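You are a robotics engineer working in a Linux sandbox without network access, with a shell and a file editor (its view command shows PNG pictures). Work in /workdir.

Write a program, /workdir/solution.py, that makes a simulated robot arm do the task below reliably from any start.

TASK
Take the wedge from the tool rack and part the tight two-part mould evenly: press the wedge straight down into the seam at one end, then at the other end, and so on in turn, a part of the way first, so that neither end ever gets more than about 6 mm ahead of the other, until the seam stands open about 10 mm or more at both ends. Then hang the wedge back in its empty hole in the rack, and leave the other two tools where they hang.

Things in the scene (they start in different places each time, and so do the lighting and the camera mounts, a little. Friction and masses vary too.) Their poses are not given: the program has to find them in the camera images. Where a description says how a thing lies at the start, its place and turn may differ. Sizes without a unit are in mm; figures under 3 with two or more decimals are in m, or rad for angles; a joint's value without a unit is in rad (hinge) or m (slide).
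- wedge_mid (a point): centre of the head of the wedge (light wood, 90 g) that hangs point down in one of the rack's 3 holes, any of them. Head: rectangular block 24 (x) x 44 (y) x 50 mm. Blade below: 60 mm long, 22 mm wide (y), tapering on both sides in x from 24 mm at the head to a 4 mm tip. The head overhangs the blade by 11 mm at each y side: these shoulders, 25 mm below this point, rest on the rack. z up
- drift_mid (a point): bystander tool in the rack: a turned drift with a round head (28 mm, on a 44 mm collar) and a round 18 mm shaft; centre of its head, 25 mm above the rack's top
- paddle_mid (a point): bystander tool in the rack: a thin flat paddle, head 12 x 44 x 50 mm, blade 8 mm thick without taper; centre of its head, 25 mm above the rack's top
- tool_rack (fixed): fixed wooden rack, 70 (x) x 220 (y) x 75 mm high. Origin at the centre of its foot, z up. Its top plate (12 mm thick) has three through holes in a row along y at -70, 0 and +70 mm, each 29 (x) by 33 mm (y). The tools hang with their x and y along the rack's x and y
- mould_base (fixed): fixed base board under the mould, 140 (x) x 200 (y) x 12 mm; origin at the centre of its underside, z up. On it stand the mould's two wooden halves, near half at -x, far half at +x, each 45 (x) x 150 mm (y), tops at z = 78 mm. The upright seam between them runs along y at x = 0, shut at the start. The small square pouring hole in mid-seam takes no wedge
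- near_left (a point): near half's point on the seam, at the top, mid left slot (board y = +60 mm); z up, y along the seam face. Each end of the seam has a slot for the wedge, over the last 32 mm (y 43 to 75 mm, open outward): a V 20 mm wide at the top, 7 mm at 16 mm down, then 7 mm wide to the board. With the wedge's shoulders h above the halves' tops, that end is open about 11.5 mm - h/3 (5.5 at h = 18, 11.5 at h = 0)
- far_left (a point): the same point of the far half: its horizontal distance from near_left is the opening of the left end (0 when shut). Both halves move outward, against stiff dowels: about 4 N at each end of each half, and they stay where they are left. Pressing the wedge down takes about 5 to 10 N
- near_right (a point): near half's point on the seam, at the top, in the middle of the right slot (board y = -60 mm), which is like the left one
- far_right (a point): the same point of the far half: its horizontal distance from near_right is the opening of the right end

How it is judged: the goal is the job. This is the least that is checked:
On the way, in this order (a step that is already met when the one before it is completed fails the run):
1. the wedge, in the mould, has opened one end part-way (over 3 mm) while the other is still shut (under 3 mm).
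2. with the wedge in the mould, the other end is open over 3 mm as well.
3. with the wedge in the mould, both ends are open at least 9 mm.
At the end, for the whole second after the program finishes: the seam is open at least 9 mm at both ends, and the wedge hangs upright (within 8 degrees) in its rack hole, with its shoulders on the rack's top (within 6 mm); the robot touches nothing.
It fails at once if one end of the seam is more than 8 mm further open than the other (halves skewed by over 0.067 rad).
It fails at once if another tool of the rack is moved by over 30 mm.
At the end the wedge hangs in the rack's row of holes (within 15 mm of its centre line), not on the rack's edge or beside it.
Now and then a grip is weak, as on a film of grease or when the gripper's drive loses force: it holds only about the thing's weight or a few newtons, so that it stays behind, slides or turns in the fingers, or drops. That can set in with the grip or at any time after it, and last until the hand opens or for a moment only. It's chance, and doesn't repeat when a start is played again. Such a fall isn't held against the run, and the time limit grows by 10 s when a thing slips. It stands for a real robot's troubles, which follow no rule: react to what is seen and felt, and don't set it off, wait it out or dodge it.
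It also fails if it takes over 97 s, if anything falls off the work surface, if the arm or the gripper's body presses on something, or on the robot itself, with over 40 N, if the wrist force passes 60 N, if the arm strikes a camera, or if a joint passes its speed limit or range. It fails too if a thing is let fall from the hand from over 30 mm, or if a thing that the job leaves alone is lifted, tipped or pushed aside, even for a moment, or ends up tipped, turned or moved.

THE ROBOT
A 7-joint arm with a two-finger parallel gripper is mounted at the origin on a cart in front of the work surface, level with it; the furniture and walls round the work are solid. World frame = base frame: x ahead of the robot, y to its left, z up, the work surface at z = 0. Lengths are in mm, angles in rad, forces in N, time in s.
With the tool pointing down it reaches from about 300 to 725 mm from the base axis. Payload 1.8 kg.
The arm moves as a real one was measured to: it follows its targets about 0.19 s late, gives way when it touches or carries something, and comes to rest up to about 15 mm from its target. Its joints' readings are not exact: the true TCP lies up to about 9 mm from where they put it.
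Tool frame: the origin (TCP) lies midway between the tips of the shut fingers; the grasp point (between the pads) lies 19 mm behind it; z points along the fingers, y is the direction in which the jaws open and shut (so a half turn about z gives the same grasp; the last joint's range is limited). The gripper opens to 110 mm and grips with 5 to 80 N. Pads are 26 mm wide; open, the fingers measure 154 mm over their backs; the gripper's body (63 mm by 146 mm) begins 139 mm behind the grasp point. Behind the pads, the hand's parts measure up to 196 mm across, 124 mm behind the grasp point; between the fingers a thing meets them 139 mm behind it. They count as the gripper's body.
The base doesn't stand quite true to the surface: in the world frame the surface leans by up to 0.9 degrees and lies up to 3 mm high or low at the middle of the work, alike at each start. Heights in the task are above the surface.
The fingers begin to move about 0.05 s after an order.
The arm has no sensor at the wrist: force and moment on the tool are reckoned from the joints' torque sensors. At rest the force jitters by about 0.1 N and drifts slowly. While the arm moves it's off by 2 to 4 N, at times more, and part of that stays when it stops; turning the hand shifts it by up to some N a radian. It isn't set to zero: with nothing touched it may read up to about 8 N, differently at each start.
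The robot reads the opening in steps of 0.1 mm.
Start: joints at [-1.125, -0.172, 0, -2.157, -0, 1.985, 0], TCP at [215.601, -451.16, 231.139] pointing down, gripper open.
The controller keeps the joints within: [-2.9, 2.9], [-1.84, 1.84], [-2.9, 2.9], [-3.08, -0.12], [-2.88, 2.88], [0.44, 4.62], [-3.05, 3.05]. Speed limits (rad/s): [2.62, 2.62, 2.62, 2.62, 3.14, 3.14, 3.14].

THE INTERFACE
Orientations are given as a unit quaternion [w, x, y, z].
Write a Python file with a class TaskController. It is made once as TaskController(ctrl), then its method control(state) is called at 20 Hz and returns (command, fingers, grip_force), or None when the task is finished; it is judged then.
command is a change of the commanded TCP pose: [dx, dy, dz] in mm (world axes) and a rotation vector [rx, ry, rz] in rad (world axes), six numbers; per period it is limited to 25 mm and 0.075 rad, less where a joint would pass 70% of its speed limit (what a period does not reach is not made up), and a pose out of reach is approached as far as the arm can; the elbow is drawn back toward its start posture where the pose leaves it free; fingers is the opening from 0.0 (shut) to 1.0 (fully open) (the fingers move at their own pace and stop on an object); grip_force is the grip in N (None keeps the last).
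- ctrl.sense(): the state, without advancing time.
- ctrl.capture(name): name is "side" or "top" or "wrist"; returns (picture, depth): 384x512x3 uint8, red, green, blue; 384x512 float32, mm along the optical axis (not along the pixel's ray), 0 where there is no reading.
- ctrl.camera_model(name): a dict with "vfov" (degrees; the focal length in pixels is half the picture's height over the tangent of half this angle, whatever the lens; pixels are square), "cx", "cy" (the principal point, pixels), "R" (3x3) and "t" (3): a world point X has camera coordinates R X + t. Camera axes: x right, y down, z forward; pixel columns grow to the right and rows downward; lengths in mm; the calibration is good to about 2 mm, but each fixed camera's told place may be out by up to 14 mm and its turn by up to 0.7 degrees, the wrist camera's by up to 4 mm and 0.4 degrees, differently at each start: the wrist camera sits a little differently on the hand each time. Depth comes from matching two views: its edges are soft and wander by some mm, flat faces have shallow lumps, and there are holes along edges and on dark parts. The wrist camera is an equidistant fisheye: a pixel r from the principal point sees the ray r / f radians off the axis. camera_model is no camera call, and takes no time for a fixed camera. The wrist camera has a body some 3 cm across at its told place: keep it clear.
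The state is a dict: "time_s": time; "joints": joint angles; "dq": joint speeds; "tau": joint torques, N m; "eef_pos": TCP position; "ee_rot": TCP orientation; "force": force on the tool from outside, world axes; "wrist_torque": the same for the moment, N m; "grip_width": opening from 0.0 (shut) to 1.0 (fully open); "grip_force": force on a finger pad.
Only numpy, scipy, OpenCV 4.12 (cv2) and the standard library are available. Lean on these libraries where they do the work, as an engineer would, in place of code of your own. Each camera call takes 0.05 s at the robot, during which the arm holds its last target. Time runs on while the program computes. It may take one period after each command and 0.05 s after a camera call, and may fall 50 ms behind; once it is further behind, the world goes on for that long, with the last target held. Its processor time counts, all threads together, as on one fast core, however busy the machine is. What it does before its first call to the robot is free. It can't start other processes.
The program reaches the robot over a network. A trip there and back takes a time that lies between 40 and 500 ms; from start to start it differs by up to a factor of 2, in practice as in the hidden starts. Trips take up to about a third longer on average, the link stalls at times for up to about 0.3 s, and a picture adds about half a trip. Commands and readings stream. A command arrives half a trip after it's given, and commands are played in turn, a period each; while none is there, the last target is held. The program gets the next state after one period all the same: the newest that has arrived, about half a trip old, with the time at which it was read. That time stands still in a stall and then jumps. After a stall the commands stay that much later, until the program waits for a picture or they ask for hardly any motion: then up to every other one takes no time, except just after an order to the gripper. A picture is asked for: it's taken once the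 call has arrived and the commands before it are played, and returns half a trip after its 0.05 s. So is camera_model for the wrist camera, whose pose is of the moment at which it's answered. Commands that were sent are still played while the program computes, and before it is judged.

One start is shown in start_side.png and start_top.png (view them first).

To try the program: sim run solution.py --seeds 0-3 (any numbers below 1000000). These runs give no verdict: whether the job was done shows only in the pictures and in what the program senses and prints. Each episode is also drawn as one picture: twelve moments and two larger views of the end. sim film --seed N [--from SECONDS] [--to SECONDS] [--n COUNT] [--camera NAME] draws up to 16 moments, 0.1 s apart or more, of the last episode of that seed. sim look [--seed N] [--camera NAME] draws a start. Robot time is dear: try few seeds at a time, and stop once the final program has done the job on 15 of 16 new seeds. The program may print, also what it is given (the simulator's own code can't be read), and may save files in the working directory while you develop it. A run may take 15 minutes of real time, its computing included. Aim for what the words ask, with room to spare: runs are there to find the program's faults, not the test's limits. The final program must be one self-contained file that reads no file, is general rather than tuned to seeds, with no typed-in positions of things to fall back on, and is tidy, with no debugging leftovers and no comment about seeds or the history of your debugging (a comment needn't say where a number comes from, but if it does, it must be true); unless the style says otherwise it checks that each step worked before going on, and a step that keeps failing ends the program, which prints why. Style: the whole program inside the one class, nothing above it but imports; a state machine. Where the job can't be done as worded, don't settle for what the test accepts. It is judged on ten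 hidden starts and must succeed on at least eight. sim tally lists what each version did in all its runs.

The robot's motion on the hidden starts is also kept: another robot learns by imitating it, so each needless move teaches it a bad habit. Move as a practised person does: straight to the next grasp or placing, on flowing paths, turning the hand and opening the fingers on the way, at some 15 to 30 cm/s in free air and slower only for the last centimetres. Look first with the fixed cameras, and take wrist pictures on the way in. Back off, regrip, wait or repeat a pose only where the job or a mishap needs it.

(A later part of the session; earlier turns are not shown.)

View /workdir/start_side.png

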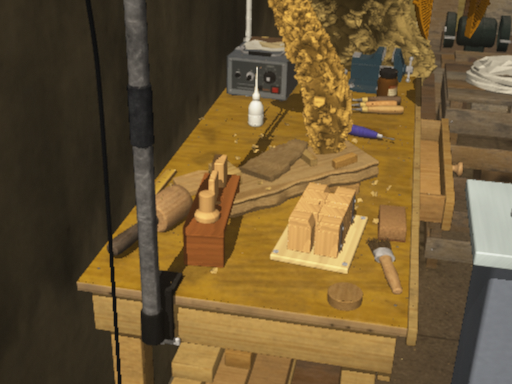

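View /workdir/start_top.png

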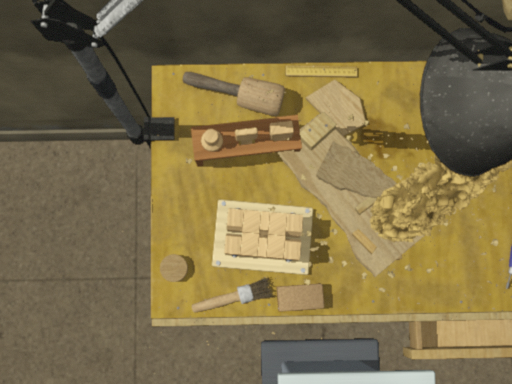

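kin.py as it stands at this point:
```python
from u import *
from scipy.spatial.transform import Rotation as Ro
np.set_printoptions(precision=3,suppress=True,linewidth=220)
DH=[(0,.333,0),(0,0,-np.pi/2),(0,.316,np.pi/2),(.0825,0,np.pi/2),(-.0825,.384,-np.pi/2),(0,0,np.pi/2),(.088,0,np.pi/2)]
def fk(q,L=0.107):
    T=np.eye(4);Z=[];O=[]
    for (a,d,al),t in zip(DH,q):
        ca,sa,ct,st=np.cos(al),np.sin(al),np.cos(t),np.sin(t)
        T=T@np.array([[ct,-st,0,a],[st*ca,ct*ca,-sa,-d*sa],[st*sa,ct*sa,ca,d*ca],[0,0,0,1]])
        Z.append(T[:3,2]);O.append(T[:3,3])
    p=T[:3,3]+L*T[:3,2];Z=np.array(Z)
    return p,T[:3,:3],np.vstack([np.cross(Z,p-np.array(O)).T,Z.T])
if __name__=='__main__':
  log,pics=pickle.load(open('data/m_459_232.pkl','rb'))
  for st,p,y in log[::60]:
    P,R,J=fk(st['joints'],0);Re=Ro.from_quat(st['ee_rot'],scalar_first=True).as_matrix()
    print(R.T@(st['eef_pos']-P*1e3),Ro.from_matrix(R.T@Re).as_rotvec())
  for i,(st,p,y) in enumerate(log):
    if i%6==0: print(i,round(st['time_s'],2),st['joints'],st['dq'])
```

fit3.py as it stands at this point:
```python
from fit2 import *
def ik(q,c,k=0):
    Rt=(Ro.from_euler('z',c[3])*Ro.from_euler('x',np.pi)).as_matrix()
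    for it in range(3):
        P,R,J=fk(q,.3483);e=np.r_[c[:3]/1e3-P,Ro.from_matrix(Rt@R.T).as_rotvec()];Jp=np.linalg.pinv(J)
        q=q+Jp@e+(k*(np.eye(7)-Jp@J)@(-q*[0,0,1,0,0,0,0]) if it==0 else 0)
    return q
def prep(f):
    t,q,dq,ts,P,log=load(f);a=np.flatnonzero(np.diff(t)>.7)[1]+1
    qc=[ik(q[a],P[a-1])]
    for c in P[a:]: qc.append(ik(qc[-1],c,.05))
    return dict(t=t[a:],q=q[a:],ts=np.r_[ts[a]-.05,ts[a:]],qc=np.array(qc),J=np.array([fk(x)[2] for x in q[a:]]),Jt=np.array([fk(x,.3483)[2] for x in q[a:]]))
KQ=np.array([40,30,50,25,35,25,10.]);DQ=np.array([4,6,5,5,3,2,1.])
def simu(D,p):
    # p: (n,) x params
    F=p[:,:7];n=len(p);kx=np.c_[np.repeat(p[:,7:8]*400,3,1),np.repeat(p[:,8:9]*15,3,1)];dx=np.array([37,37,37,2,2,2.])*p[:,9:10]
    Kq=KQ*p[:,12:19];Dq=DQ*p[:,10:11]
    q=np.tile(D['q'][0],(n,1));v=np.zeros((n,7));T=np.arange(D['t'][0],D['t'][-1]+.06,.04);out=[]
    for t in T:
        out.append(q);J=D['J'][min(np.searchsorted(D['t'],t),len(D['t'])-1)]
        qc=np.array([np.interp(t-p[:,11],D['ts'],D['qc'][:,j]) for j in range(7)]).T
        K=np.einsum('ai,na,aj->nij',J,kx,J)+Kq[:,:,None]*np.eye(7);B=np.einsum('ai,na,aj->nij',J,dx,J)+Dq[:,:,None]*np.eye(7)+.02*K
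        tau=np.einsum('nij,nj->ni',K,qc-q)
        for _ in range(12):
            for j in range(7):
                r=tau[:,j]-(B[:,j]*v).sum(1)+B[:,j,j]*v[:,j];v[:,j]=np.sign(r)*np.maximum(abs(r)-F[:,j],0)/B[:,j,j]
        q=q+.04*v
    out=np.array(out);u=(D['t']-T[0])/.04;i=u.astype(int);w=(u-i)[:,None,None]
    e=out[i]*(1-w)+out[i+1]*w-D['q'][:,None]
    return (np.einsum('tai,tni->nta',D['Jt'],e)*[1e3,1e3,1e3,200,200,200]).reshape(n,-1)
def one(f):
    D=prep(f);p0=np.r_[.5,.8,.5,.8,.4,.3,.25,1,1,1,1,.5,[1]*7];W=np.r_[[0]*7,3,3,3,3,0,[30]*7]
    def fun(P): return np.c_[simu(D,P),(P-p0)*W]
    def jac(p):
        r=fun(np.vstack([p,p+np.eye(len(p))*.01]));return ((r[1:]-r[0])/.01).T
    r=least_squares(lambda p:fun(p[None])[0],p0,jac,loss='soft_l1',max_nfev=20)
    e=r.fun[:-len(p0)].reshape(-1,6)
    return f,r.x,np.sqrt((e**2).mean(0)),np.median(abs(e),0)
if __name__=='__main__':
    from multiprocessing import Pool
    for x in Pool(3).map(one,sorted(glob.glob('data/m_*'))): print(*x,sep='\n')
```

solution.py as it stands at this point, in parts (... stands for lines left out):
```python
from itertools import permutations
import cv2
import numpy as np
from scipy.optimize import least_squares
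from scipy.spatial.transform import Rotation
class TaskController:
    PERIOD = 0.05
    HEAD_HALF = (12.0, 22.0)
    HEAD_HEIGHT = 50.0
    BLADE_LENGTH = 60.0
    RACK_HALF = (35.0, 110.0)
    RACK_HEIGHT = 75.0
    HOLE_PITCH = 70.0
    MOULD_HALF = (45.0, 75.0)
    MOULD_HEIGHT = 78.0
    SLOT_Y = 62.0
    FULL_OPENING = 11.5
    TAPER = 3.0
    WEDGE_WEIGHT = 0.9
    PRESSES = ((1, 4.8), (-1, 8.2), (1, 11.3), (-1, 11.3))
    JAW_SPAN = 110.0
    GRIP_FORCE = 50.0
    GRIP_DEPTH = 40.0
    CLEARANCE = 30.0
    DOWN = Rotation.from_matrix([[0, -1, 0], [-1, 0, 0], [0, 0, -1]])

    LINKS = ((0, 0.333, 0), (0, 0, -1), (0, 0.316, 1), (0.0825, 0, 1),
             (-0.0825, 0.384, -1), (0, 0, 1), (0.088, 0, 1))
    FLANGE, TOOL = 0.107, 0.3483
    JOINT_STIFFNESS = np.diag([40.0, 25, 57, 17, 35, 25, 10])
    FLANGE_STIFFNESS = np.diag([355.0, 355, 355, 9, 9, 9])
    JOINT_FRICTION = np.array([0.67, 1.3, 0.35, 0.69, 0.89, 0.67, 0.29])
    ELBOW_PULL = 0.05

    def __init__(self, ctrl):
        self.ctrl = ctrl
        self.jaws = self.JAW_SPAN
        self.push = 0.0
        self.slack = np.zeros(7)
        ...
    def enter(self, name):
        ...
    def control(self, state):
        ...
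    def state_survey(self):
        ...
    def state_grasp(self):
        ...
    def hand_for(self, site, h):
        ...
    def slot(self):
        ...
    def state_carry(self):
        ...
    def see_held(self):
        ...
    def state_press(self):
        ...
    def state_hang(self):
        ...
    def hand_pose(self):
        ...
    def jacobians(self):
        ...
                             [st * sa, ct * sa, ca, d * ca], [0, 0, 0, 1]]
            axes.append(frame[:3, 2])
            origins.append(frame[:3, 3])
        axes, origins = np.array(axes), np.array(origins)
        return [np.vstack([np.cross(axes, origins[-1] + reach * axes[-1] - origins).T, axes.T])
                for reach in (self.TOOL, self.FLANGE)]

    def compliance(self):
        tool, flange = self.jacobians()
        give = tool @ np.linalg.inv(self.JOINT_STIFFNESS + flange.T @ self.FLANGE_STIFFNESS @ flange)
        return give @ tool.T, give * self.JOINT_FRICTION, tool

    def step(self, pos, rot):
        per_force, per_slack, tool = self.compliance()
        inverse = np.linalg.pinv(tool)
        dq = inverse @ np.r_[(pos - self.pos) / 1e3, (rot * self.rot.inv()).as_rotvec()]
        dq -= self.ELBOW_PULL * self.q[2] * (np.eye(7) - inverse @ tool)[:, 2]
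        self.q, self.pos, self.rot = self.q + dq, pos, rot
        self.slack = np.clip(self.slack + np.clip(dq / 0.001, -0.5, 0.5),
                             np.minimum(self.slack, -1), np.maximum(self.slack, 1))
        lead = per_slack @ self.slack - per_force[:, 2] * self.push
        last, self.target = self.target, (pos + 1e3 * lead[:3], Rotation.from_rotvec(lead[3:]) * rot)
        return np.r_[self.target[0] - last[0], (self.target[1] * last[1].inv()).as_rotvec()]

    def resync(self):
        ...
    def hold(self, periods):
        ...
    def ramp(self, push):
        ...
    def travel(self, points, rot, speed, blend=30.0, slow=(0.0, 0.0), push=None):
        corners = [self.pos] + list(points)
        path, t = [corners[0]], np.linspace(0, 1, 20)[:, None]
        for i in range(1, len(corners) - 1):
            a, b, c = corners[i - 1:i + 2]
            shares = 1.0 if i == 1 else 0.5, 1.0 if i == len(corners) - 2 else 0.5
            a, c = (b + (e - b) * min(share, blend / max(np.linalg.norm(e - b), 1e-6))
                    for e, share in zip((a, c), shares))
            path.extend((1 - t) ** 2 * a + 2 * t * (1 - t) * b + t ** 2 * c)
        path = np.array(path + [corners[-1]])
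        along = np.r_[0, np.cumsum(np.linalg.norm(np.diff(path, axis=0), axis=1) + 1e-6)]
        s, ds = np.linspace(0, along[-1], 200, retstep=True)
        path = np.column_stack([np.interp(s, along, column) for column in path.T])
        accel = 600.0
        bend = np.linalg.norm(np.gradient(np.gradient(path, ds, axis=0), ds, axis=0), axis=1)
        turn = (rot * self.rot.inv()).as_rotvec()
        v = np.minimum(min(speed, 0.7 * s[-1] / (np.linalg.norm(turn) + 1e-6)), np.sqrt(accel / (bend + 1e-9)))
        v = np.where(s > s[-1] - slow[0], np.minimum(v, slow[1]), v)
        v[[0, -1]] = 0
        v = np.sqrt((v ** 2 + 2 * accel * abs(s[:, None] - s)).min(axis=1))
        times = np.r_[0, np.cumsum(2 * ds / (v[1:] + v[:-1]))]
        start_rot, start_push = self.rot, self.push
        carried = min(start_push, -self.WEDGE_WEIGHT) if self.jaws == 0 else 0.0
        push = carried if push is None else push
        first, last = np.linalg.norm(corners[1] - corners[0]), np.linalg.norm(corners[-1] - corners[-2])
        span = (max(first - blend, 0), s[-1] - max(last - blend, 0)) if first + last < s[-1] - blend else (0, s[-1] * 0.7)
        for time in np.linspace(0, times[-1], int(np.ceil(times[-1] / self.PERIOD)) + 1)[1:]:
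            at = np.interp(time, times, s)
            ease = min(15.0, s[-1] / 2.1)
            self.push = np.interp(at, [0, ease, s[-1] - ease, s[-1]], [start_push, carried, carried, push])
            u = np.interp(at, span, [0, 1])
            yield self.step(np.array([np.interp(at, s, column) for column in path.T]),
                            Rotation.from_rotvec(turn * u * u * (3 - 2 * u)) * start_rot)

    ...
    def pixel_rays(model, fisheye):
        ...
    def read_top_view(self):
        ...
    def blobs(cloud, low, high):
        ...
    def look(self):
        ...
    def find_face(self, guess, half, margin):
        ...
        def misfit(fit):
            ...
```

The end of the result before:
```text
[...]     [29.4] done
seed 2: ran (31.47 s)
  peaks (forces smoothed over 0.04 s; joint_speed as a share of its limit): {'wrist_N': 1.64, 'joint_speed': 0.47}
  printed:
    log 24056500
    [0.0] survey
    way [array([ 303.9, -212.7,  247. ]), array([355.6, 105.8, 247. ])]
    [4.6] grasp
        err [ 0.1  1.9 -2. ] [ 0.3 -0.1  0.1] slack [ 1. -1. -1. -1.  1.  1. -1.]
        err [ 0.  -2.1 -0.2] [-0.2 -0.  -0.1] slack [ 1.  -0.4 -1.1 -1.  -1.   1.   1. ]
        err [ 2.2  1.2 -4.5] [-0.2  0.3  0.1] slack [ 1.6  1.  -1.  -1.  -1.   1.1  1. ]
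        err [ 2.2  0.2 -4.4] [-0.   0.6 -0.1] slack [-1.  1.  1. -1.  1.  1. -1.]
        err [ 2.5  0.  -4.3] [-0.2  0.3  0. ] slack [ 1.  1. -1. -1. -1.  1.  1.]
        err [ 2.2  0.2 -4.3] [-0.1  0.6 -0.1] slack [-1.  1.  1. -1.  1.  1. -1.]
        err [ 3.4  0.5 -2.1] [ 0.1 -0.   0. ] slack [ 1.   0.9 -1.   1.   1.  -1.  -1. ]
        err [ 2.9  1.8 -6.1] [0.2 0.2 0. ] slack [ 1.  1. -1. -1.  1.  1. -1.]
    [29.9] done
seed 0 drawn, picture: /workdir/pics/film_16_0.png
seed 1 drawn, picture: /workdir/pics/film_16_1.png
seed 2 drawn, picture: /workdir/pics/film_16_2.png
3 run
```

```bash
cd /workdir; cat > trk.py <<'E'
from kin import *
import sys
np.set_printoptions(precision=1)
D=pickle.load(open(sys.argv[1],'rb'));log=D['log'];a,b=map(float,sys.argv[2:4])
mp,mr=D['mould']
for i,(st,n,p,r,tp,tr,j,pu) in enumerate(log):
    if a<st['time_s']<b: print(i,round(st['time_s'],2),n,'ref',mr.inv().apply(p-mp),'cmd',mr.inv().apply(tp-mp),'act',mr.inv().apply(st['eef_pos']-mp),np.degrees((Ro.from_quat(st['ee_rot'],scalar_first=True)*Ro.from_quat(r).inv()).as_rotvec()),'F',st['force'],round(st['grip_width']*110,1),round(st['grip_force'],1))
E
python trk.py data/r24056338.pkl 11 18.5
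```

```text
162 11.88 grasp ref [ 0.  62.  22.9] cmd [-5.3 65.5 24.4] act [ 0.6 64.8 15.8] [0.  0.3 0. ] F [ 4.7  0.5 -5.6] 80.0 0.0
163 11.93 grasp ref [ 0.  62.  26.5] cmd [-7.  63.7 30.8] act [ 0.6 64.8 15.8] [0.  0.3 0. ] F [ 4.9  0.6 -5.5] 80.0 0.0
164 11.98 grasp ref [ 0.  62.  31.6] cmd [-7.8 62.9 37.2] act [ 0.6 64.8 15.8] [0.  0.3 0. ] F [ 4.9  0.5 -5.5] 80.0 0.0
165 12.04 grasp ref [ 0.  62.  38.1] cmd [-8.  62.8 43.7] act [ 0.6 64.8 15.8] [0.  0.3 0. ] F [ 4.9  0.5 -5.6] 80.0 0.0
166 12.09 grasp ref [ 0. 62. 46.] cmd [-8.1 62.8 51.6] act [ 0.6 64.8 15.8] [0.  0.3 0. ] F [ 5.   0.6 -5.5] 80.0 0.0
167 12.14 grasp ref [ 0.  62.  55.4] cmd [-8.2 62.8 60.9] act [ 0.6 64.8 15.8] [0.  0.3 0. ] F [ 4.9  0.5 -5.6] 80.0 0.0
168 12.15 grasp ref [ 0.  62.  65.2] cmd [-8.3 62.8 70.7] act [ 0.6 64.8 15.8] [0.  0.3 0. ] F [ 5.   0.5 -5.6] 80.0 0.0
169 12.2 grasp ref [ 0.  61.8 74.1] cmd [-8.4 62.6 79.6] act [ 0.6 64.8 15.8] [0.  0.3 0. ] F [ 4.9  0.6 -5.6] 80.0 0.0
170 12.25 grasp ref [ 0.  60.6 81.5] cmd [-8.4 61.4 86.9] act [ 0.6 64.8 15.8] [0.  0.3 0. ] F [ 4.9  0.6 -5.6] 80.0 0.0
171 12.3 grasp ref [-0.  58.3 87.4] cmd [-8.5 59.1 92.7] act [ 0.6 64.8 15.8] [0.  0.3 0. ] F [ 4.8  0.7 -5.7] 80.0 0.0
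172 12.41 grasp ref [ 0. 55. 92.] cmd [-8.4 54.9 97. ] act [ 0.6 64.8 15.8] [0.  0.3 0. ] F [ 4.7  0.7 -5.6] 80.0 0.0
173 12.46 grasp ref [ 0.  50.6 95.5] cmd [-8.9 49.1 99.7] act [ 0.6 64.8 15.8] [0.  0.3 0. ] F [ 4.7  0.7 -5.7] 80.0 0.0
174 12.53 grasp ref [ 0.  45.1 98.1] cmd [ -9.4  42.1 101.4] act [ 0.7 64.8 15.9] [0.  0.3 0. ] F [ 4.9  0.8 -5.8] 80.0 0.0
175 12.58 grasp ref [-0.  38.1 99.6] cmd [ -9.9  33.8 102.1] act [ 0.8 64.9 16.3] [0.  0.3 0. ] F [ 5.4  1.  -6.2] 80.0 0.0
176 12.62 grasp ref [ -0.   29.6 100. ] cmd [ -8.3  25.8 101.6] act [ 1.  65.  17.1] [0.1 0.2 0. ] F [ 5.2  0.9 -6.4] 80.0 0.0
177 12.67 grasp ref [ -0.   19.9 100. ] cmd [ -6.3  17.5 101.3] act [ 0.8 64.6 19.2] [0.  0.2 0. ] F [ 5.3  0.7 -7.2] 80.0 0.0
178 12.72 grasp ref [  0.   10.1 100. ] cmd [ -4.1   8.9 101. ] act [ 0.4 64.1 22.1] [0.  0.2 0. ] F [ 5.5  1.2 -6.4] 80.0 0.0
179 12.77 grasp ref [  0.    0.2 100. ] cmd [ -0.7  -1.1 100.7] act [ 0.2 63.8 25.7] [-0.   0.2  0. ] F [ 6.2  2.1 -6.3] 80.0 0.0
180 12.82 grasp ref [ -0.   -9.6 100. ] cmd [  0.9 -12.7 100.7] act [-0.1 63.3 30.8] [-0.1  0.3  0. ] F [ 6.5  0.6 -6.3] 80.0 0.0
181 12.88 grasp ref [  0.  -19.4 100. ] cmd [  2.5 -24.4 100.6] act [-0.5 62.9 36.4] [-0.1  0.3 -0. ] F [ 5.2 -0.2 -6.4] 80.0 0.0
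182 12.93 grasp ref [  0.  -29.1 100. ] cmd [  3.6 -35.5 100.6] act [-0.8 62.5 43.4] [-0.2  0.4 -0. ] F [ 5.8 -0.2 -6.8] 80.0 0.0
183 12.97 grasp ref [ -0.  -37.8  99.7] cmd [  3.5 -44.2 100.3] act [-1.  62.3 51.6] [-0.2  0.4 -0. ] F [ 6.4 -0.2 -6.3] 80.0 0.0
184 13.03 grasp ref [  0.  -44.8  98.2] cmd [  3.5 -51.2  98.8] act [-0.9 62.1 60.7] [-0.2  0.4 -0. ] F [ 4.9  0.3 -5.5] 80.0 0.0
185 13.07 grasp ref [ -0.  -50.4  95.7] cmd [  3.4 -56.8  96.2] act [-0.7 61.8 70. ] [-0.1  0.3 -0. ] F [ 6.2  1.9 -4.4] 80.0 0.0
186 13.12 grasp ref [  0.  -54.8  92.2] cmd [  3.4 -61.2  92.7] act [-0.5 61.1 77.3] [-0.1  0.3 -0. ] F [ 4.8  1.8 -4.7] 80.0 0.0
187 13.17 grasp ref [  0.  -58.1  87.6] cmd [  3.3 -64.5  88.2] act [-0.2 59.5 85. ] [-0.   0.2 -0. ] F [ 4.   1.9 -4.2] 80.0 0.0
188 13.22 grasp ref [ -0.  -60.5  81.8] cmd [  4.  -66.4  81.7] act [ 0.3 56.6 91.1] [ 0.   0.1 -0. ] F [ 5.5  1.2 -5.6] 80.0 0.0
189 13.28 grasp ref [ -0.  -61.8  74.5] cmd [  5.3 -66.8  72.9] act [ 0.9 51.6 96.6] [ 0.1  0.  -0. ] F [ 4.7  0.2 -5.1] 80.0 0.0
190 13.32 grasp ref [ -0. -62.  66.] cmd [  5.6 -64.8  62.8] act [ 2.2 46.6 99.8] [ 0.1 -0.1 -0.1] F [ 3.3  1.5 -3.5] 80.0 0.0
191 13.38 grasp ref [ -0.  -62.   58.6] cmd [  5.7 -62.4  53.7] act [  3.7  40.4 101.5] [ 0.2 -0.2 -0.1] F [ 5.3  3.4 -4.2] 80.0 0.0
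192 13.43 grasp ref [ -0.  -62.   52.6] cmd [  5.2 -60.5  46.8] act [  4.9  30.9 102. ] [ 0.1 -0.1 -0.1] F [ 4.5  2.9 -4.5] 80.0 0.0
193 13.48 grasp ref [ -0. -62.  48.] cmd [  4.2 -59.1  42.2] act [  5.5  21.4 101.6] [ 0.   0.  -0.1] F [ 4.8  2.3 -4.5] 80.0 0.0
194 13.53 grasp ref [ -0.  -62.   44.9] cmd [  3.4 -58.1  39.1] act [  6.   11.4 100.9] [-0.   0.2 -0.1] F [ 5.5  2.8 -5.1] 80.0 0.0
195 13.57 grasp ref [ -0.  -62.   42.4] cmd [  2.7 -57.2  36.6] act [  6.4   2.8 100.3] [-0.1  0.3 -0.1] F [ 6.2  0.3 -4.7] 80.0 0.0
196 13.62 grasp ref [ -0.  -62.   39.9] cmd [  2.3 -56.6  34.1] act [ 7.  -7.8 99.7] [-0.1  0.3 -0.1] F [ 6.4 -0.4 -5.8] 80.0 0.0
197 13.68 grasp ref [ -0.  -62.   37.5] cmd [  2.3 -56.6  31.6] act [  7.5 -18.4  99.2] [-0.2  0.3 -0.1] F [ 5.3  1.1 -4.9] 80.0 0.0
198 13.71 grasp ref [ -0. -62.  35.] cmd [  2.3 -56.7  29.2] act [  7.8 -25.2  99. ] [-0.3  0.3 -0.1] F [ 6.2  0.6 -5.3] 80.0 0.0
199 13.76 grasp ref [ -0.  -62.   32.6] cmd [  2.2 -56.7  26.7] act [  7.9 -34.6  98.6] [-0.3  0.3 -0.2] F [ 6.1  1.  -5.7] 80.0 0.0
200 13.81 grasp ref [ -0.  -62.   30.1] cmd [  2.2 -56.7  24.2] act [  7.9 -42.8  97.9] [-0.2  0.2 -0.2] F [ 5.1  0.7 -3.4] 80.0 0.0
201 13.86 grasp ref [ -0.  -62.   27.7] cmd [  2.2 -56.8  21.8] act [  7.6 -49.5  96.4] [-0.2  0.1 -0.2] F [ 5.1  0.9 -2.5] 80.0 0.0
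202 13.9 grasp ref [ -0.  -62.   25.2] cmd [  2.2 -56.8  19.3] act [  7.2 -54.   94.6] [-0.1  0.  -0.2] F [ 4.   1.9 -3. ] 80.0 0.0
203 13.95 grasp ref [ -0.  -62.   22.8] cmd [  2.2 -56.8  16.9] act [  6.7 -58.1  91.2] [-0.1 -0.1 -0.2] F [ 2.9  0.7 -2.8] 80.0 0.0
204 14.0 grasp ref [ -0. -62.  21.] cmd [  2.2 -56.8  15.1] act [  6.3 -60.7  86.3] [-0.  -0.2 -0.2] F [ 5.7  1.1 -2.6] 80.0 0.0
205 14.07 grasp ref [ -0. -62.  20.] cmd [  2.2 -56.9  14.1] act [  5.7 -62.1  76.2] [ 0.  -0.3 -0.1] F [ 5.1  0.1 -3.7] 80.0 0.0
206 14.12 grasp ref [ -0. -62.  20.] cmd [  2.2 -56.9  14.1] act [  5.2 -62.4  68.3] [ 0.  -0.3 -0.1] F [ 5.2  1.5 -3.8] 80.0 0.0
207 14.18 grasp ref [ -0. -62.  20.] cmd [  2.2 -56.9  14.1] act [  4.6 -62.8  58.9] [-0.  -0.2 -0.1] F [ 5.4 -0.3 -3.4] 80.0 0.0
208 14.23 grasp ref [ -0. -62.  20.] cmd [  2.2 -56.9  14.1] act [  4.2 -63.1  51.3] [-0.1 -0.  -0.1] F [ 3.7  0.6 -4. ] 80.0 0.0
209 14.28 grasp ref [ -0. -62.  20.] cmd [  2.2 -56.9  14.1] act [  3.8 -63.3  44.9] [-0.2  0.2 -0.1] F [ 4.9  0.4 -5. ] 80.0 0.0
210 14.32 grasp ref [ -0. -62.  20.] cmd [  2.2 -56.9  14.1] act [  3.5 -63.5  40.7] [-0.2  0.3 -0.1] F [ 5.2  0.2 -5.5] 80.0 0.0
211 14.36 grasp ref [ -0. -62.  20.] cmd [  2.2 -56.9  14.1] act [  3.3 -63.5  38. ] [-0.2  0.4 -0.1] F [ 5.5  0.7 -5. ] 80.0 0.0
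212 14.41 grasp ref [ -0. -62.  20.] cmd [  2.2 -56.9  14.1] act [  3.3 -63.3  35. ] [-0.2  0.5 -0.1] F [ 5.8 -0.3 -4.3] 80.0 0.0
213 14.46 grasp ref [ -0. -62.  20.] cmd [  2.2 -56.9  14.1] act [  3.4 -63.   32.8] [-0.2  0.5 -0.2] F [ 5.4 -0.6 -4.5] 80.0 0.0
214 14.48 grasp ref [ -0. -62.  20.] cmd [  2.2 -56.9  14.1] act [  3.5 -62.8  31.9] [-0.2  0.5 -0.2] F [ 5.4 -0.3 -3.8] 80.0 0.0
215 14.51 grasp ref [ -0. -62.  20.] cmd [  2.2 -56.9  14.1] act [  3.6 -62.6  31.1] [-0.2  0.5 -0.2] F [ 5.2 -0.1 -3.4] 80.0 0.0
216 14.56 grasp ref [ -0. -62.  20.] cmd [  2.2 -56.9  14.1] act [  3.8 -62.4  29.6] [-0.2  0.4 -0.2] F [ 4.4 -0.4 -4.1] 80.0 0.0
217 14.61 grasp ref [ -0. -62.  20.] cmd [  2.2 -56.9  14.1] act [  4.  -62.2  28.1] [-0.1  0.4 -0.2] F [ 5.3 -0.5 -4.1] 80.0 0.0
218 14.72 grasp ref [ -0. -62.  20.] cmd [  2.2 -56.9  14.1] act [  4.  -62.1  23.8] [-0.1  0.3 -0.2] F [ 4.7  0.5 -4.5] 80.0 0.0
219 14.78 grasp ref [ -0. -62.  20.] cmd [  2.2 -56.9  14.1] act [  3.9 -62.1  21.7] [-0.1  0.3 -0.2] F [ 5.7  1.  -4.7] 80.0 0.0
220 14.8 grasp ref [ -0. -62.  20.] cmd [  2.2 -56.9  14.1] act [  3.8 -62.2  20.6] [-0.1  0.3 -0.2] F [ 5.6  0.4 -4.4] 80.0 0.0
221 14.85 grasp ref [ -0. -62.  20.] cmd [  2.2 -56.9  14.1] act [  3.6 -62.4  18.7] [-0.1  0.3 -0.2] F [ 5.6  0.2 -4.4] 80.0 0.0
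222 14.9 grasp ref [ -0. -62.  20.] cmd [  2.2 -56.9  14.1] act [  3.3 -62.5  17.2] [-0.1  0.4 -0.2] F [ 5.8  0.1 -4.3] 80.0 0.0
223 14.95 grasp ref [ -0. -62.  21.] cmd [  0.2 -58.2  18. ] act [  3.1 -62.7  16.2] [-0.1  0.4 -0.2] F [ 5.7  0.5 -4.6] 80.0 0.0
224 15.77 grasp ref [ -0.  -62.   22.9] cmd [ -1.7 -59.6  22.9] act [  3.1 -62.5  15.6] [-0.1  0.4 -0.2] F [ 5.3  0.1 -3.9] 80.0 0.0
225 15.82 grasp ref [ -0.  -62.   26.5] cmd [ -3.7 -60.9  29.5] act [  3.1 -62.5  15.6] [-0.1  0.4 -0.2] F [ 5.2  0.1 -3.9] 80.0 0.0
226 15.87 grasp ref [ -0.  -62.   31.6] cmd [ -5.6 -62.3  37.5] act [  3.1 -62.5  15.6] [-0.1  0.4 -0.2] F [ 5.2  0.3 -4. ] 80.0 0.0
227 15.93 grasp ref [ -0.  -62.   38.1] cmd [ -5.6 -62.5  44. ] act [  3.1 -62.5  15.6] [-0.1  0.4 -0.2] F [ 5.4  0.3 -3.9] 80.0 0.0
228 15.98 grasp ref [ -0. -62.  46.] cmd [ -5.6 -62.7  51.9] act [  3.1 -62.5  15.6] [-0.1  0.4 -0.2] F [ 5.3  0.4 -4.1] 80.0 0.0
229 16.03 grasp ref [ -0.  -62.   55.4] cmd [ -5.5 -62.9  61.2] act [  3.1 -62.5  15.6] [-0.1  0.4 -0.2] F [ 5.3  0.2 -3.9] 80.0 0.0
230 16.09 grasp ref [ -0.  -62.   65.2] cmd [ -5.5 -63.1  71. ] act [  3.1 -62.5  15.6] [-0.1  0.4 -0.2] F [ 5.2  0.2 -3.9] 80.0 0.0
231 16.14 grasp ref [  0.  -61.8  74.1] cmd [ -5.8 -62.7  79.8] act [  3.1 -62.5  15.6] [-0.1  0.4 -0.2] F [ 5.3  0.3 -4. ] 80.0 0.0
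232 16.19 grasp ref [  0.  -60.6  81.5] cmd [ -6.9 -60.1  87.1] act [  3.1 -62.5  15.6] [-0.1  0.4 -0.2] F [ 5.4  0.4 -4. ] 80.0 0.0
233 16.26 grasp ref [ -0.  -58.3  87.4] cmd [ -7.5 -57.   93. ] act [  3.1 -62.5  15.6] [-0.1  0.4 -0.2] F [ 5.3  0.4 -4. ] 80.0 0.0
234 16.31 grasp ref [  0. -55.  92.] cmd [ -6.8 -52.   96. ] act [  3.1 -62.5  15.6] [-0.1  0.4 -0.2] F [ 5.2  0.1 -4. ] 80.0 0.0
235 16.35 grasp ref [ -0.  -50.6  95.5] cmd [ -6.1 -46.   98. ] act [  3.1 -62.5  15.6] [-0.1  0.4 -0.2] F [ 5.2  0.3 -3.9] 80.0 0.0
236 16.4 grasp ref [ -0.  -45.1  98.1] cmd [ -4.8 -39.6  99. ] act [  3.1 -62.5  15.6] [-0.1  0.4 -0.2] F [ 5.1  0.2 -4.1] 80.0 0.0
237 16.4 grasp ref [  0.  -38.1  99.6] cmd [ -3.5 -31.6  99.1] act [  3.1 -62.5  15.6] [-0.1  0.4 -0.2] F [ 5.1  0.2 -4.1] 80.0 0.0
238 16.5 grasp ref [  0.  -29.6 100. ] cmd [ -3.6 -23.1  99.4] act [  3.4 -62.3  16.9] [-0.1  0.3 -0.2] F [ 6.4  0.9 -6. ] 80.0 0.0
239 16.56 grasp ref [ -0.  -19.9 100. ] cmd [ -3.6 -13.3  99.4] act [  2.7 -62.7  19.9] [-0.1  0.4 -0.2] F [ 6.   0.7 -6.6] 80.0 0.0
240 16.61 grasp ref [ -0.  -10.1 100. ] cmd [-3.7 -3.5 99.4] act [  2.2 -63.1  24.1] [-0.1  0.5 -0.2] F [ 5.4  1.5 -6.4] 80.0 0.0
241 16.66 grasp ref [ -0.   -0.2 100. ] cmd [-3.8  6.3 99.4] act [  2.1 -63.1  29.1] [-0.1  0.5 -0.2] F [ 4.7  1.  -6.6] 80.0 0.0
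242 16.69 grasp ref [ -0.    9.6 100. ] cmd [-3.8 16.1 99.4] act [  2.  -63.2  32.8] [-0.1  0.5 -0.2] F [ 4.1  0.7 -6.8] 80.0 0.0
243 16.74 grasp ref [  0.   19.4 100. ] cmd [-3.3 25.2 99.3] act [  1.6 -63.4  39.2] [-0.1  0.5 -0.2] F [ 5.   1.3 -6.8] 80.0 0.0
244 16.79 grasp ref [ -0.   29.1 100. ] cmd [-1.6 33.1 99.3] act [  1.2 -63.7  46.8] [-0.1  0.5 -0.2] F [ 5.5  0.2 -8.2] 80.0 0.0
245 16.83 grasp ref [-0.  37.8 99.7] cmd [ 0.  39.9 98.9] act [  1.  -63.8  53.8] [-0.1  0.5 -0.2] F [ 5.5  0.7 -5.5] 80.0 0.0
246 16.88 grasp ref [ 0.  44.8 98.2] cmd [ 3.4 46.9 97.1] act [  0.9 -63.5  62.9] [-0.   0.5 -0.2] F [ 6.4 -1.1 -4.9] 80.0 0.0
247 16.93 grasp ref [-0.  50.4 95.7] cmd [ 6.2 53.1 94.3] act [  0.9 -62.5  72. ] [ 0.   0.4 -0.1] F [ 5.1 -1.1 -6.1] 80.0 0.0
248 17.0 grasp ref [ 0.  54.8 92.2] cmd [ 7.8 59.2 90.4] act [  0.8 -59.9  83.1] [ 0.2  0.2 -0.2] F [ 5.4 -1.3 -4.1] 80.0 0.0
249 17.05 grasp ref [ 0.  58.1 87.6] cmd [ 9.5 64.3 85.5] act [  0.8 -56.7  89.9] [ 0.2  0.1 -0.2] F [ 5.1  0.6 -2.9] 80.0 0.0
250 17.1 grasp ref [ 0.  60.5 81.8] cmd [ 8.6 65.6 78.8] act [  0.9 -52.8  95.1] [ 0.3  0.  -0.2] F [ 5.7  0.2 -4.4] 80.0 0.0
251 17.15 grasp ref [-0.  61.8 74.5] cmd [ 7.8 65.7 70.7] act [  0.8 -48.6  98.8] [ 0.3 -0.1 -0.2] F [ 4.2 -0.6 -4.6] 80.0 0.0
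252 17.2 grasp ref [ 0. 62. 66.] cmd [ 7.  64.7 61.4] act [  0.6 -43.8 101. ] [ 0.3 -0.2 -0.2] F [ 4.6 -0.9 -5. ] 80.0 0.0
253 17.25 grasp ref [ 0.  62.  58.6] cmd [ 6.1 63.4 53.1] act [  0.5 -37.8 102.1] [ 0.4 -0.2 -0.2] F [ 4.1 -1.8 -4.9] 80.0 0.0
254 17.29 grasp ref [ 0.  62.  52.6] cmd [ 6.2 63.3 47. ] act [  0.4 -31.9 102.4] [ 0.4 -0.2 -0.2] F [ 5.4 -1.5 -5. ] 80.0 0.0
255 17.34 grasp ref [ 0. 62. 48.] cmd [ 6.1 63.3 42.5] act [  0.2 -23.7 102.2] [ 0.4 -0.2 -0.2] F [ 4.9 -1.9 -5. ] 80.0 0.0
256 17.39 grasp ref [ 0.  62.  44.9] cmd [ 6.1 63.3 39.3] act [ -0.2 -14.6 101.7] [ 0.3 -0.2 -0.2] F [ 5.7 -2.  -4.7] 80.0 0.0
257 17.44 grasp ref [ 0.  62.  42.4] cmd [ 6.1 63.2 36.8] act [ -0.6  -4.9 100.9] [ 0.3 -0.2 -0.2] F [ 4.  -2.3 -4.8] 80.0 0.0
258 17.44 grasp ref [ 0.  62.  39.9] cmd [ 6.  63.2 34.4] act [ -0.6  -4.9 100.9] [ 0.3 -0.2 -0.2] F [ 4.  -2.3 -4.8] 80.0 0.0
259 17.44 grasp ref [ 0.  62.  37.5] cmd [ 6.  63.2 31.9] act [ -0.6  -4.9 100.9] [ 0.3 -0.2 -0.2] F [ 4.  -2.3 -4.8] 80.0 0.0
260 17.48 grasp ref [ 0. 62. 35.] cmd [ 6.  63.2 29.4] act [ -1.    3.5 100.3] [ 0.3 -0.2 -0.1] F [ 4.3 -1.7 -5.4] 80.0 0.0
261 17.53 grasp ref [ 0.  62.  32.6] cmd [ 6.  63.2 27. ] act [-1.5 13.8 99.6] [ 0.3 -0.2 -0.1] F [ 4.3 -0.7 -6.2] 80.0 0.0
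262 17.58 grasp ref [ 0.  62.  30.1] cmd [ 6.  63.2 24.5] act [-1.9 24.  98.9] [ 0.3 -0.2 -0. ] F [ 4.2  0.4 -5.8] 80.0 0.0
263 17.66 grasp ref [ 0.  62.  27.7] cmd [ 5.9 63.2 22.1] act [-1.7 37.8 97.5] [ 0.3 -0.2  0.1] F [ 3.8 -0.2 -4.5] 80.0 0.0
264 17.71 grasp ref [ 0.  62.  25.2] cmd [ 5.9 63.2 19.6] act [-1.4 45.1 95.9] [ 0.2 -0.2  0.1] F [ 5.   2.2 -3.5] 80.0 0.0
265 17.86 grasp ref [ 0.  62.  22.8] cmd [ 5.9 63.2 17.1] act [ 0.4 59.9 85.3] [ 0.1 -0.2  0.1] F [ 5.   1.8 -4.2] 80.0 0.0
266 17.91 grasp ref [ 0. 62. 21.] cmd [ 5.9 63.2 15.3] act [ 1.3 62.4 79.5] [ 0.1 -0.2  0.1] F [ 5.6  0.7 -3.7] 80.0 0.0
267 17.92 grasp ref [ 0. 62. 20.] cmd [ 5.8 63.2 14.4] act [ 1.5 62.7 78.5] [ 0.1 -0.2  0.1] F [ 5.6  1.3 -3.2] 80.0 0.0
268 17.97 grasp ref [ 0. 62. 20.] cmd [ 5.5 63.5 14.4] act [ 2.6 64.2 71.5] [ 0.1 -0.2  0. ] F [ 6.1  0.7 -2.5] 80.0 0.0
269 18.02 grasp ref [ 0. 62. 20.] cmd [ 5.2 63.7 14.4] act [ 3.4 64.8 63.9] [ 0.  -0.2  0. ] F [ 6.7  0.7 -3.3] 80.0 0.0
270 18.08 grasp ref [ 0. 62. 20.] cmd [ 4.9 64.  14.4] act [ 3.7 64.8 53.7] [-0.1 -0.1  0. ] F [ 5.9  1.5 -3.9] 80.0 0.0
271 18.13 grasp ref [ 0. 62. 20.] cmd [ 4.6 64.2 14.4] act [ 3.5 64.5 47. ] [-0.1  0.1  0. ] F [ 6.1  1.4 -5.4] 80.0 0.0
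272 18.18 grasp ref [ 0. 62. 20.] cmd [ 4.4 64.5 14.4] act [ 3.2 64.1 41.4] [-0.2  0.2  0. ] F [ 4.9  0.9 -6.2] 80.0 0.0
273 18.23 grasp ref [ 0. 62. 20.] cmd [ 4.1 64.7 14.4] act [ 3.  63.7 37.2] [-0.2  0.3  0. ] F [ 4.1 -0.4 -4.9] 80.0 0.0
274 18.28 grasp ref [ 0. 62. 20.] cmd [ 3.9 64.9 14.5] act [ 2.9 63.4 34. ] [-0.3  0.3  0. ] F [ 6.   0.1 -5.4] 80.0 0.0
275 18.33 grasp ref [ 0. 62. 20.] cmd [ 3.6 65.1 14.5] act [ 2.9 63.2 31.7] [-0.3  0.3 -0. ] F [ 5.8 -1.1 -5. ] 80.0 0.0
276 18.38 grasp ref [ 0. 62. 20.] cmd [ 3.4 65.4 14.5] act [ 3.  63.1 30.2] [-0.2  0.3 -0. ] F [ 5.1 -0.4 -4. ] 80.0 0.0
277 18.38 grasp ref [ 0. 62. 20.] cmd [ 3.2 65.6 14.5] act [ 3.  63.1 30.2] [-0.2  0.3 -0. ] F [ 5.1 -0.4 -4. ] 80.0 0.0
278 18.48 grasp ref [ 0. 62. 20.] cmd [ 2.9 65.8 14.5] act [ 3.2 63.  27.2] [-0.2  0.2 -0. ] F [ 6.1 -0.1 -2.9] 80.0 0.0
```

```bash
cd /workdir; cat > fit4.py <<'E'
from kin import *
from scipy.optimize import least_squares
import sys
MS=[4.97,.647,3.229,3.588,1.226,1.667,1.9];CM=[(0,0,-.05),(0,-.03,0),(.028,.039,-.067),(-.053,.104,.027),(-.012,.041,-.038),(.06,-.014,-.01),(0,0,.13)];IN=[.01,.01,.025,.022,.025,.004,.008]
def mass(q):
    T=np.eye(4);Z=[];O=[];M=np.zeros((7,7));g=np.zeros(7)
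    for i,((a,d,al),t) in enumerate(zip(DH,q)):
        ca,sa,ct,st=np.cos(al),np.sin(al),np.cos(t),np.sin(t)
        T=T@np.array([[ct,-st,0,a],[st*ca,ct*ca,-sa,-d*sa],[st*sa,ct*sa,ca,d*ca],[0,0,0,1]])
        Z.append(T[:3,2]);O.append(T[:3,3]);c=T[:3,:3]@CM[i]+T[:3,3];z=np.array(Z);Jv=np.cross(z,c-np.array(O))
        M[:i+1,:i+1]+=MS[i]*Jv@Jv.T+IN[i]*z@z.T;g[:i+1]+=9.81*MS[i]*Jv[:,2]
    return M,g
def ik(q,p,r,k=0):
    Rt=Ro.from_quat(r).as_matrix()
    for it in range(3):
        P,R,J=fk(q,.3483);e=np.r_[p/1e3-P,Ro.from_matrix(Rt@R.T).as_rotvec()];Jp=np.linalg.pinv(J)
        q=q+Jp@e+(k*(np.eye(7)-Jp@J)@(-q*[0,0,1,0,0,0,0]) if it==0 else 0)
    return q
def prep(f):
    log=pickle.load(open(f,'rb'))['log']
    t=np.array([l[0]['time_s'] for l in log]);q=np.array([l[0]['joints'] for l in log]);i=np.arange(len(t))
    br=np.r_[0,np.flatnonzero(np.diff(t)>.55)+1,len(t)];ts=np.zeros(len(t))
    for a,b in zip(br[:-1],br[1:]): ts[a:b]=np.percentile(t[a:b]-.05*i[a:b],90)+.05*i[a:b]
    a=br[1];qc=[ik(q[a+2],*log[a-1][4:6])]
    for l in log[a:]: qc.append(ik(qc[-1],l[4],l[5],.05))
    seg=np.searchsorted(br[1:],i[a:],'right')-1
    mg=[mass(x) for x in q[a:]]
    return dict(t=t[a:],q=q[a:],ts=np.r_[ts[a]-.05,ts[a:]],qc=np.array(qc),seg=seg,J=np.array([fk(x)[2] for x in q[a:]]),Jt=np.array([fk(x,.3483)[2] for x in q[a:]]),M=np.array([m[0] for m in mg]),G=np.array([m[1] for m in mg]))
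KQ=np.array([40,30,50,25,35,25,10.]);DQ=np.array([4,6,5,5,3,2,1.])
# F 0:7, Kq 7:14, Dq 14:21, bias 21:28, kx 28,29, dx 30,31, filt 32, arm 33, mu 34, delays 35:
def simu(D,p,dl):
    n=len(p);kx=np.repeat(p[:,28:30]*[400,15],3,1);dx=np.repeat(p[:,30:32]*[37,2],3,1)
    Kq=KQ*p[:,7:14];Dq=DQ*p[:,14:21];h=.025
    q=np.tile(D['q'][2],(n,1));v=np.zeros((n,7));T=np.arange(D['t'][0],D['t'][-1]+.06,h);out=[];qf=np.tile(D['qc'][0],(n,1))
    for t in T:
        out.append(q);k=min(np.searchsorted(D['t'],t),len(D['t'])-1);J=D['J'][k];d=dl[:,D['seg'][k]]
        qc=np.array([np.interp(t-d,D['ts'],D['qc'][:,j]) for j in range(7)]).T
        qf=qf+(qc-qf)*h/(h+abs(p[:,32:33])*.1)
        K=(J.T*kx[:,None])@J+Kq[:,:,None]*np.eye(7);M=D['M'][k]+p[:,33,None,None]*np.diag([.6,.6,.45,.45,.2,.2,.2])
        B=(J.T*dx[:,None])@J+Dq[:,:,None]*np.eye(7)+M/h
        tau=np.einsum('nij,nj->ni',K,qf-q)+np.einsum('nij,nj->ni',M,v)/h+p[:,21:28];F=p[:,:7]+.03*p[:,34:35]*abs(D['G'][k])
        for _ in range(8):
            for j in range(7):
                r=tau[:,j]-(B[:,j]*v).sum(1)+B[:,j,j]*v[:,j];v[:,j]=np.sign(r)*np.maximum(abs(r)-F[:,j],0)/B[:,j,j]
        q=q+h*v
    out=np.array(out);u=(D['t']-T[0])/h;i=u.astype(int);w=(u-i)[:,None,None]
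    e=out[i]*(1-w)+out[i+1]*w-D['q'][:,None]
    return (np.einsum('tai,tni->nta',D['Jt'],e)*[1e3,1e3,1e3,200,200,200]).reshape(n,-1)
def one(f):
    D=prep(f);ns=D['seg'].max()+1;p0=np.r_[.6,1,.4,.6,.8,.6,.28,[1]*14,[0]*7,1,.8,1,1,.5,.5,0.1,[.55]*ns];W=np.r_[[1]*7,[15]*7,[5]*7,[10]*7,3,3,2,2,1,2,2,[0]*ns]
    def fun(P): return np.c_[simu(D,P,P[:,35:]),(P-p0)*W]
    def jac(p):
        r=fun(np.vstack([p,p+np.eye(len(p))*.005]));return ((r[1:]-r[0])/.005).T
    r=least_squares(lambda p:fun(p[None])[0],p0,jac,loss='soft_l1',max_nfev=40,x_scale='jac')
    e=r.fun[:-len(p0)].reshape(-1,6);x=r.x
    np.save(f+'.npy',x)
    return f,x[:7],x[7:14],x[14:21],x[21:28],x[28:35],x[35:],np.sqrt((e**2).mean(0)),np.median(abs(e),0)
if __name__=='__main__':
    from multiprocessing import Pool
    for x in Pool(3).map(one,sys.argv[1:]): print(*x,sep='\n')
E
time OMP_NUM_THREADS=1 python fit4.py data/r24056*.pkl
```

```text
data/r24056308.pkl
[0.648 0.646 0.367 0.459 0.858 0.85  0.379]
[0.979 0.94  1.052 0.939 0.986 1.097 1.022]
[1.353 1.226 1.3   1.071 1.527 1.101 1.343]
[-0.53   0.601 -0.258  0.125 -0.011  0.033 -0.019]
[1.132 1.075 1.266 1.18  0.16  0.172 0.527]
[0.613 0.656 0.586 0.596 0.63  0.644 0.575 0.594]
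[1.497 0.958 2.461 0.758 0.528 0.224]
[0.296 0.266 0.8   0.165 0.171 0.1  ]
data/r24056338.pkl
[0.657 0.877 0.578 0.822 1.014 0.987 0.379]
[0.83  0.796 1.035 0.832 1.124 1.126 0.848]
[0.803 1.345 1.644 0.96  1.929 1.181 1.263]
[-0.301  0.6   -0.531  0.035 -0.005  0.009 -0.001]
[1.097 1.341 1.231 1.52  0.008 0.314 0.035]
[0.624 0.678 0.678 0.661 0.659 0.66  0.777 0.699]
[1.507 1.946 1.819 0.949 0.444 0.426]
[0.452 0.313 0.903 0.115 0.17  0.151]
data/r24056500.pkl
[0.76  0.865 0.562 0.661 0.887 1.    0.347]
[0.67  0.971 0.909 0.878 0.97  1.311 0.971]
[1.172 1.331 1.228 1.053 1.551 1.422 1.329]
[-0.271  0.612 -0.297  0.182 -0.025  0.038  0.002]
[1.227 1.003 1.392 1.183 0.001 0.26  0.256]
[0.599 0.562 0.583 0.589 0.637 0.611 0.634 0.566]
[1.435 1.678 2.27  0.591 0.575 0.165]
[0.448 0.436 0.83  0.163 0.214 0.077]
/workdir/fit4.py:44: RuntimeWarning: overflow encountered in multiply
  r=tau[:,j]-(B[:,j]*v).sum(1)+B[:,j,j]*v[:,j];v[:,j]=np.sign(r)*np.maximum(abs(r)-F[:,j],0)/B[:,j,j]
numpy/_core/_methods.py:51: RuntimeWarning: invalid value encountered in reduce
  return umr_sum(a, axis, dtype, out, keepdims, initial, where)
scipy/optimize/_lsq/least_squares.py:235: RuntimeWarning: overflow encountered in square
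  z = (f / f_scale) ** 2

real	0m34.055s
user	1m28.605s
sys	0m0.296s
```

```bash
cd /workdir; cat > fit5.py <<'E'
from fit4 import *
from multiprocessing import Pool
fs=sys.argv[1:];Ds=[prep(f) for f in fs];ns=[D['seg'].max()+1 for D in Ds];off=35+np.r_[0,np.cumsum(ns)]
p0=np.r_[.68,.85,.5,.65,.9,.9,.37,[1]*7,[1.25]*7,-.3,.6,-.3,.1,0,0,0,1.1,1.1,1.25,1.25,.05,.25,.2,np.concatenate([np.load(f+'.npy')[35:] for f in fs])]
W=np.r_[[1]*7,[100]*7,[20]*7,[10]*7,3,3,2,2,100,2,2,[0]*sum(ns)]
def part(a): k,P=a; return simu(Ds[k],P,P[:,off[k]:off[k+1]])
pool=Pool(3)
def fun(P): return np.hstack(pool.map(part,[(k,P) for k in range(len(Ds))])+[(P-p0)*W])
def jac(p):
    r=fun(np.vstack([p,p+np.eye(len(p))*.005]));return ((r[1:]-r[0])/.005).T
r=least_squares(lambda p:fun(p[None])[0],p0,jac,loss='soft_l1',max_nfev=50);x=r.x;e=r.fun[:-len(p0)].reshape(-1,6)
print(x[:7],x[7:14],x[14:21],x[21:28],x[28:35],x[35:],np.sqrt((e**2).mean(0)),np.median(abs(e),0),sep='\n');np.save('plant.npy',x[:35]);print(abs(Ds[0]['G']).mean(0))
E
time OMP_NUM_THREADS=1 python fit5.py data/r24056*.pkl
```

```text
[0.819 0.73  0.558 0.565 0.892 0.931 0.366]
[0.992 0.998 1.    0.994 1.002 1.194 1.   ]
[1.37  1.39  1.296 1.172 1.605 1.254 1.381]
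[-0.372  0.632 -0.389  0.15  -0.011  0.03  -0.006]
[1.149 1.093 1.265 1.217 0.049 0.261 0.387]
[0.622 0.665 0.598 0.606 0.64  0.653 0.584 0.608 0.62  0.678 0.675 0.662 0.662 0.66  0.783 0.694 0.596 0.556 0.577 0.584 0.63  0.607 0.627 0.561]
[1.865 1.775 2.282 0.739 0.511 0.282]
[0.349 0.444 0.78  0.143 0.163 0.107]
[ 0.    31.152  1.636 24.04   0.59   2.621  0.   ]

real	0m19.871s
user	0m54.474s
sys	0m0.282s
```

```bash
cd /workdir; python - <<'E'
s=open('solution.py').read()
a=s.index("    JOINT_STIFFNESS");b=s.index("    ELBOW_PULL")
s=s[:a]+"""    JOINT_STIFFNESS = np.diag([40.0, 30, 50, 25, 35, 30, 10])
    JOINT_DAMPING = np.diag([5.5, 8.3, 6.5, 5.9, 4.8, 2.5, 1.4])
    FLANGE_STIFFNESS = np.diag([460.0, 460, 460, 16.4, 16.4, 16.4])
    FLANGE_DAMPING = np.diag([47.0, 47, 47, 2.4, 2.4, 2.4])
    JOINT_FRICTION = np.array([0.82, 1.09, 0.58, 0.85, 0.9, 0.96, 0.37])
    JOINT_BIAS = np.array([-0.37, 0.63, -0.39, 0.15, 0, 0, 0])
    LAG = 0.05
"""+s[b:]
a=s.index("    def compliance");b=s.index("    def hold")
s=s[:a]+'''    def arm_model(self):
        tool, flange = self.jacobians()
        stiffness = self.JOINT_STIFFNESS + flange.T @ self.FLANGE_STIFFNESS @ flange
        damping = self.JOINT_DAMPING + flange.T @ self.FLANGE_DAMPING @ flange
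        return tool, tool @ np.linalg.inv(stiffness), damping - self.LAG * stiffness

    def static_torque(self, tool):
        return self.JOINT_FRICTION * self.slack - self.JOINT_BIAS - tool[2] * self.push

    def step(self, pos, rot):
        tool, give, damping = self.arm_model()
        inverse = np.linalg.pinv(tool)
        dq = inverse @ np.r_[(pos - self.pos) / 1e3, (rot * self.rot.inv()).as_rotvec()]
        dq -= self.ELBOW_PULL * self.q[2] * (np.eye(7) - inverse @ tool)[:, 2]
        self.q, self.pos, self.rot = self.q + dq, pos, rot
        self.slack = np.clip(self.slack + np.clip(dq / self.EPS, -self.RATE, self.RATE),
                             np.minimum(self.slack, -1), np.maximum(self.slack, 1))
        lead = give @ (self.static_torque(tool) + damping @ dq / self.PERIOD)
        last, self.target = self.target, (pos + 1e3 * lead[:3], Rotation.from_rotvec(lead[3:]) * rot)
        return np.r_[self.target[0] - last[0], (self.target[1] * last[1].inv()).as_rotvec()]

    def resync(self):
        self.pos, self.rot = self.hand_pose()
        self.q = self.sensed["joints"].copy()
        tool, give, _ = self.arm_model()
        lead = np.r_[(self.target[0] - self.pos) / 1e3, (self.target[1] * self.rot.inv()).as_rotvec()]
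        self.slack += np.linalg.pinv(give * self.JOINT_FRICTION) @ (lead - give @ self.static_torque(tool))

'''+s[b:]
s=s.replace("    LAG = 0.05\n","    LAG = 0.05\n    EPS, RATE, ACC = 0.001, 0.5, 600.0\n").replace("accel = 600.0","accel = self.ACC")
s=s.replace("""        for time in np.linspace(0, times[-1], int(np.ceil(times[-1] / self.PERIOD)) + 1)[1:]:
            at = np.interp(time, times, s)
""","""        ticks = np.arange(-2 * self.PERIOD, times[-1] + 3 * self.PERIOD, self.PERIOD)
        for at in np.convolve(np.interp(ticks, times, s), np.ones(3) / 3, "valid")[1:]:
""")
open('solution.py','w').write(s)
E
cat > mock.py <<'E'
from fit4 import *
import solution,itertools
np.set_printoptions(precision=1)
p=np.load('plant.npy')
def run(mx,my,yaw,sp,**kw):
    c=solution.TaskController(None);c.__dict__.update(kw);c.jaws=80;c.held=np.array([0,0,-40.]);c.mould=np.array([mx,my,80.]),Ro.from_euler('z',yaw)
    pos,rot=c.hand_for(c.slot(),80);q=np.array([.5,0,0,-2,0,2,2.])
    for _ in range(8):q=ik(q,pos,rot.as_quat(),.5)
    c.pos,c.rot,c.q,c.target=pos,rot,q.copy(),(pos,rot);qc=q.copy();v=np.zeros(7);h=.0125;res=[]
    def drive(g):
        nonlocal q,qc,v;tr=[]
        for d in g:
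            q0=qc;qc=ik(qc,c.target[0],c.target[1].as_quat(),.05);J=fk(q)[2];M,G=mass(q);M=M+p[33]*np.diag([.6,.6,.45,.45,.2,.2,.2])
            K=(J.T*np.repeat(p[28:30]*[400,15],3))@J+np.diag(KQ*p[7:14]);B=(J.T*np.repeat(p[30:32]*[37,2],3))@J+np.diag(DQ*p[14:21])+M/h;F=p[:7]+.03*p[34]*abs(G)
            for k in range(4):
                tau=K@(q0+(qc-q0)*(k+1)/4-q)+M@v/h+p[21:28]
                for _ in range(8):
                    for j in range(7):
                        r=tau[j]-B[j]@v+B[j,j]*v[j];v[j]=np.sign(r)*max(abs(r)-F[j],0)/B[j,j]
                q=q+h*v
            P,R,_=fk(q,.3483);tr.append(c.mould[1].inv().apply(P*1e3+R[:,2]*70-c.mould[0]))
        return np.array(tr)
    drive(c.hold(10));lift=[]
    for c.press_index in range(3):
        a,rot=c.hand_for(c.slot(),90);g,_=c.hand_for(c.slot(),10)
        tr=drive(itertools.chain(c.travel(lift+[a,g],rot,sp,slow=(25,50)),c.hold(12)));lift=[a];sg=c.PRESSES[c.press_index][0]
        e=tr[(tr[:,2]<6)&(tr[:,1]*sg>0)]-[0,62*sg,-50]
        res.append(np.r_[abs(e[:,:2]).max(0),e[-1,2],e[-9,2]-e[-1,2],len(tr)*.05-.6])
    return np.array(res)
if __name__=='__main__':
  for kw in (dict(LAG=.15),dict(LAG=.1),dict(LAG=.05),dict(LAG=0),dict(LAG=.05,ACC=400),dict(LAG=.05,RATE=1),dict(LAG=.05,EPS=.003),dict(LAG=.05,EPS=.0005,RATE=.7,ACC=400),dict(LAG=.1,ACC=400),dict(LAG=.1,ACC=300)):
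    print(kw,*[abs(run(*m,170,**kw)).max(0) for m in ((460,230,-.24),(425,180,.1),(445,300,.2))])
E
python mock.py
```

```text
{'LAG': 0.15} [1.4 0.8 1.1 0.  2.4] [1.1 1.2 1.2 0.1 2.4] [1.3 1.  1.1 0.  2.4]
{'LAG': 0.1} [1.  1.8 1.3 0.  2.4] [1.1 2.2 1.3 0.1 2.4] [0.9 1.8 1.2 0.  2.4]
{'LAG': 0.05} [1.1 4.3 1.9 0.  2.4] [1.7 4.4 1.9 0.1 2.4] [1.1 3.9 1.8 0.  2.4]
{'LAG': 0} [1.9 8.1 3.  0.  2.4] [2.6 8.2 3.1 0.1 2.4] [1.9 7.2 2.9 0.  2.4]
{'LAG': 0.05, 'ACC': 400} [1.3 3.1 1.8 0.  2.7] [1.7 2.9 1.9 0.1 2.7] [1.3 2.6 1.8 0.  2.7]
{'LAG': 0.05, 'RATE': 1} [1.  3.7 1.8 0.  2.4] [1.4 3.8 1.9 0.1 2.4] [1.  3.4 1.8 0.  2.4]
{'LAG': 0.05, 'EPS': 0.003} [0.8 4.6 1.9 0.  2.4] [1.4 5.  1.9 0.1 2.4] [0.9 4.5 1.8 0.  2.4]
{'LAG': 0.05, 'EPS': 0.0005, 'RATE': 0.7, 'ACC': 400} [1.2 2.6 1.8 0.  2.7] [1.4 2.2 1.9 0.1 2.7] [1.  2.2 1.8 0.  2.7]
{'LAG': 0.1, 'ACC': 400} [0.6 1.  1.2 0.  2.7] [0.9 1.1 1.3 0.1 2.7] [0.5 0.9 1.2 0.  2.7]
{'LAG': 0.1, 'ACC': 300} [1.1 0.7 1.2 0.  3. ] [1.  0.5 1.3 0.1 3. ] [0.9 0.5 1.2 0.  3. ]
```

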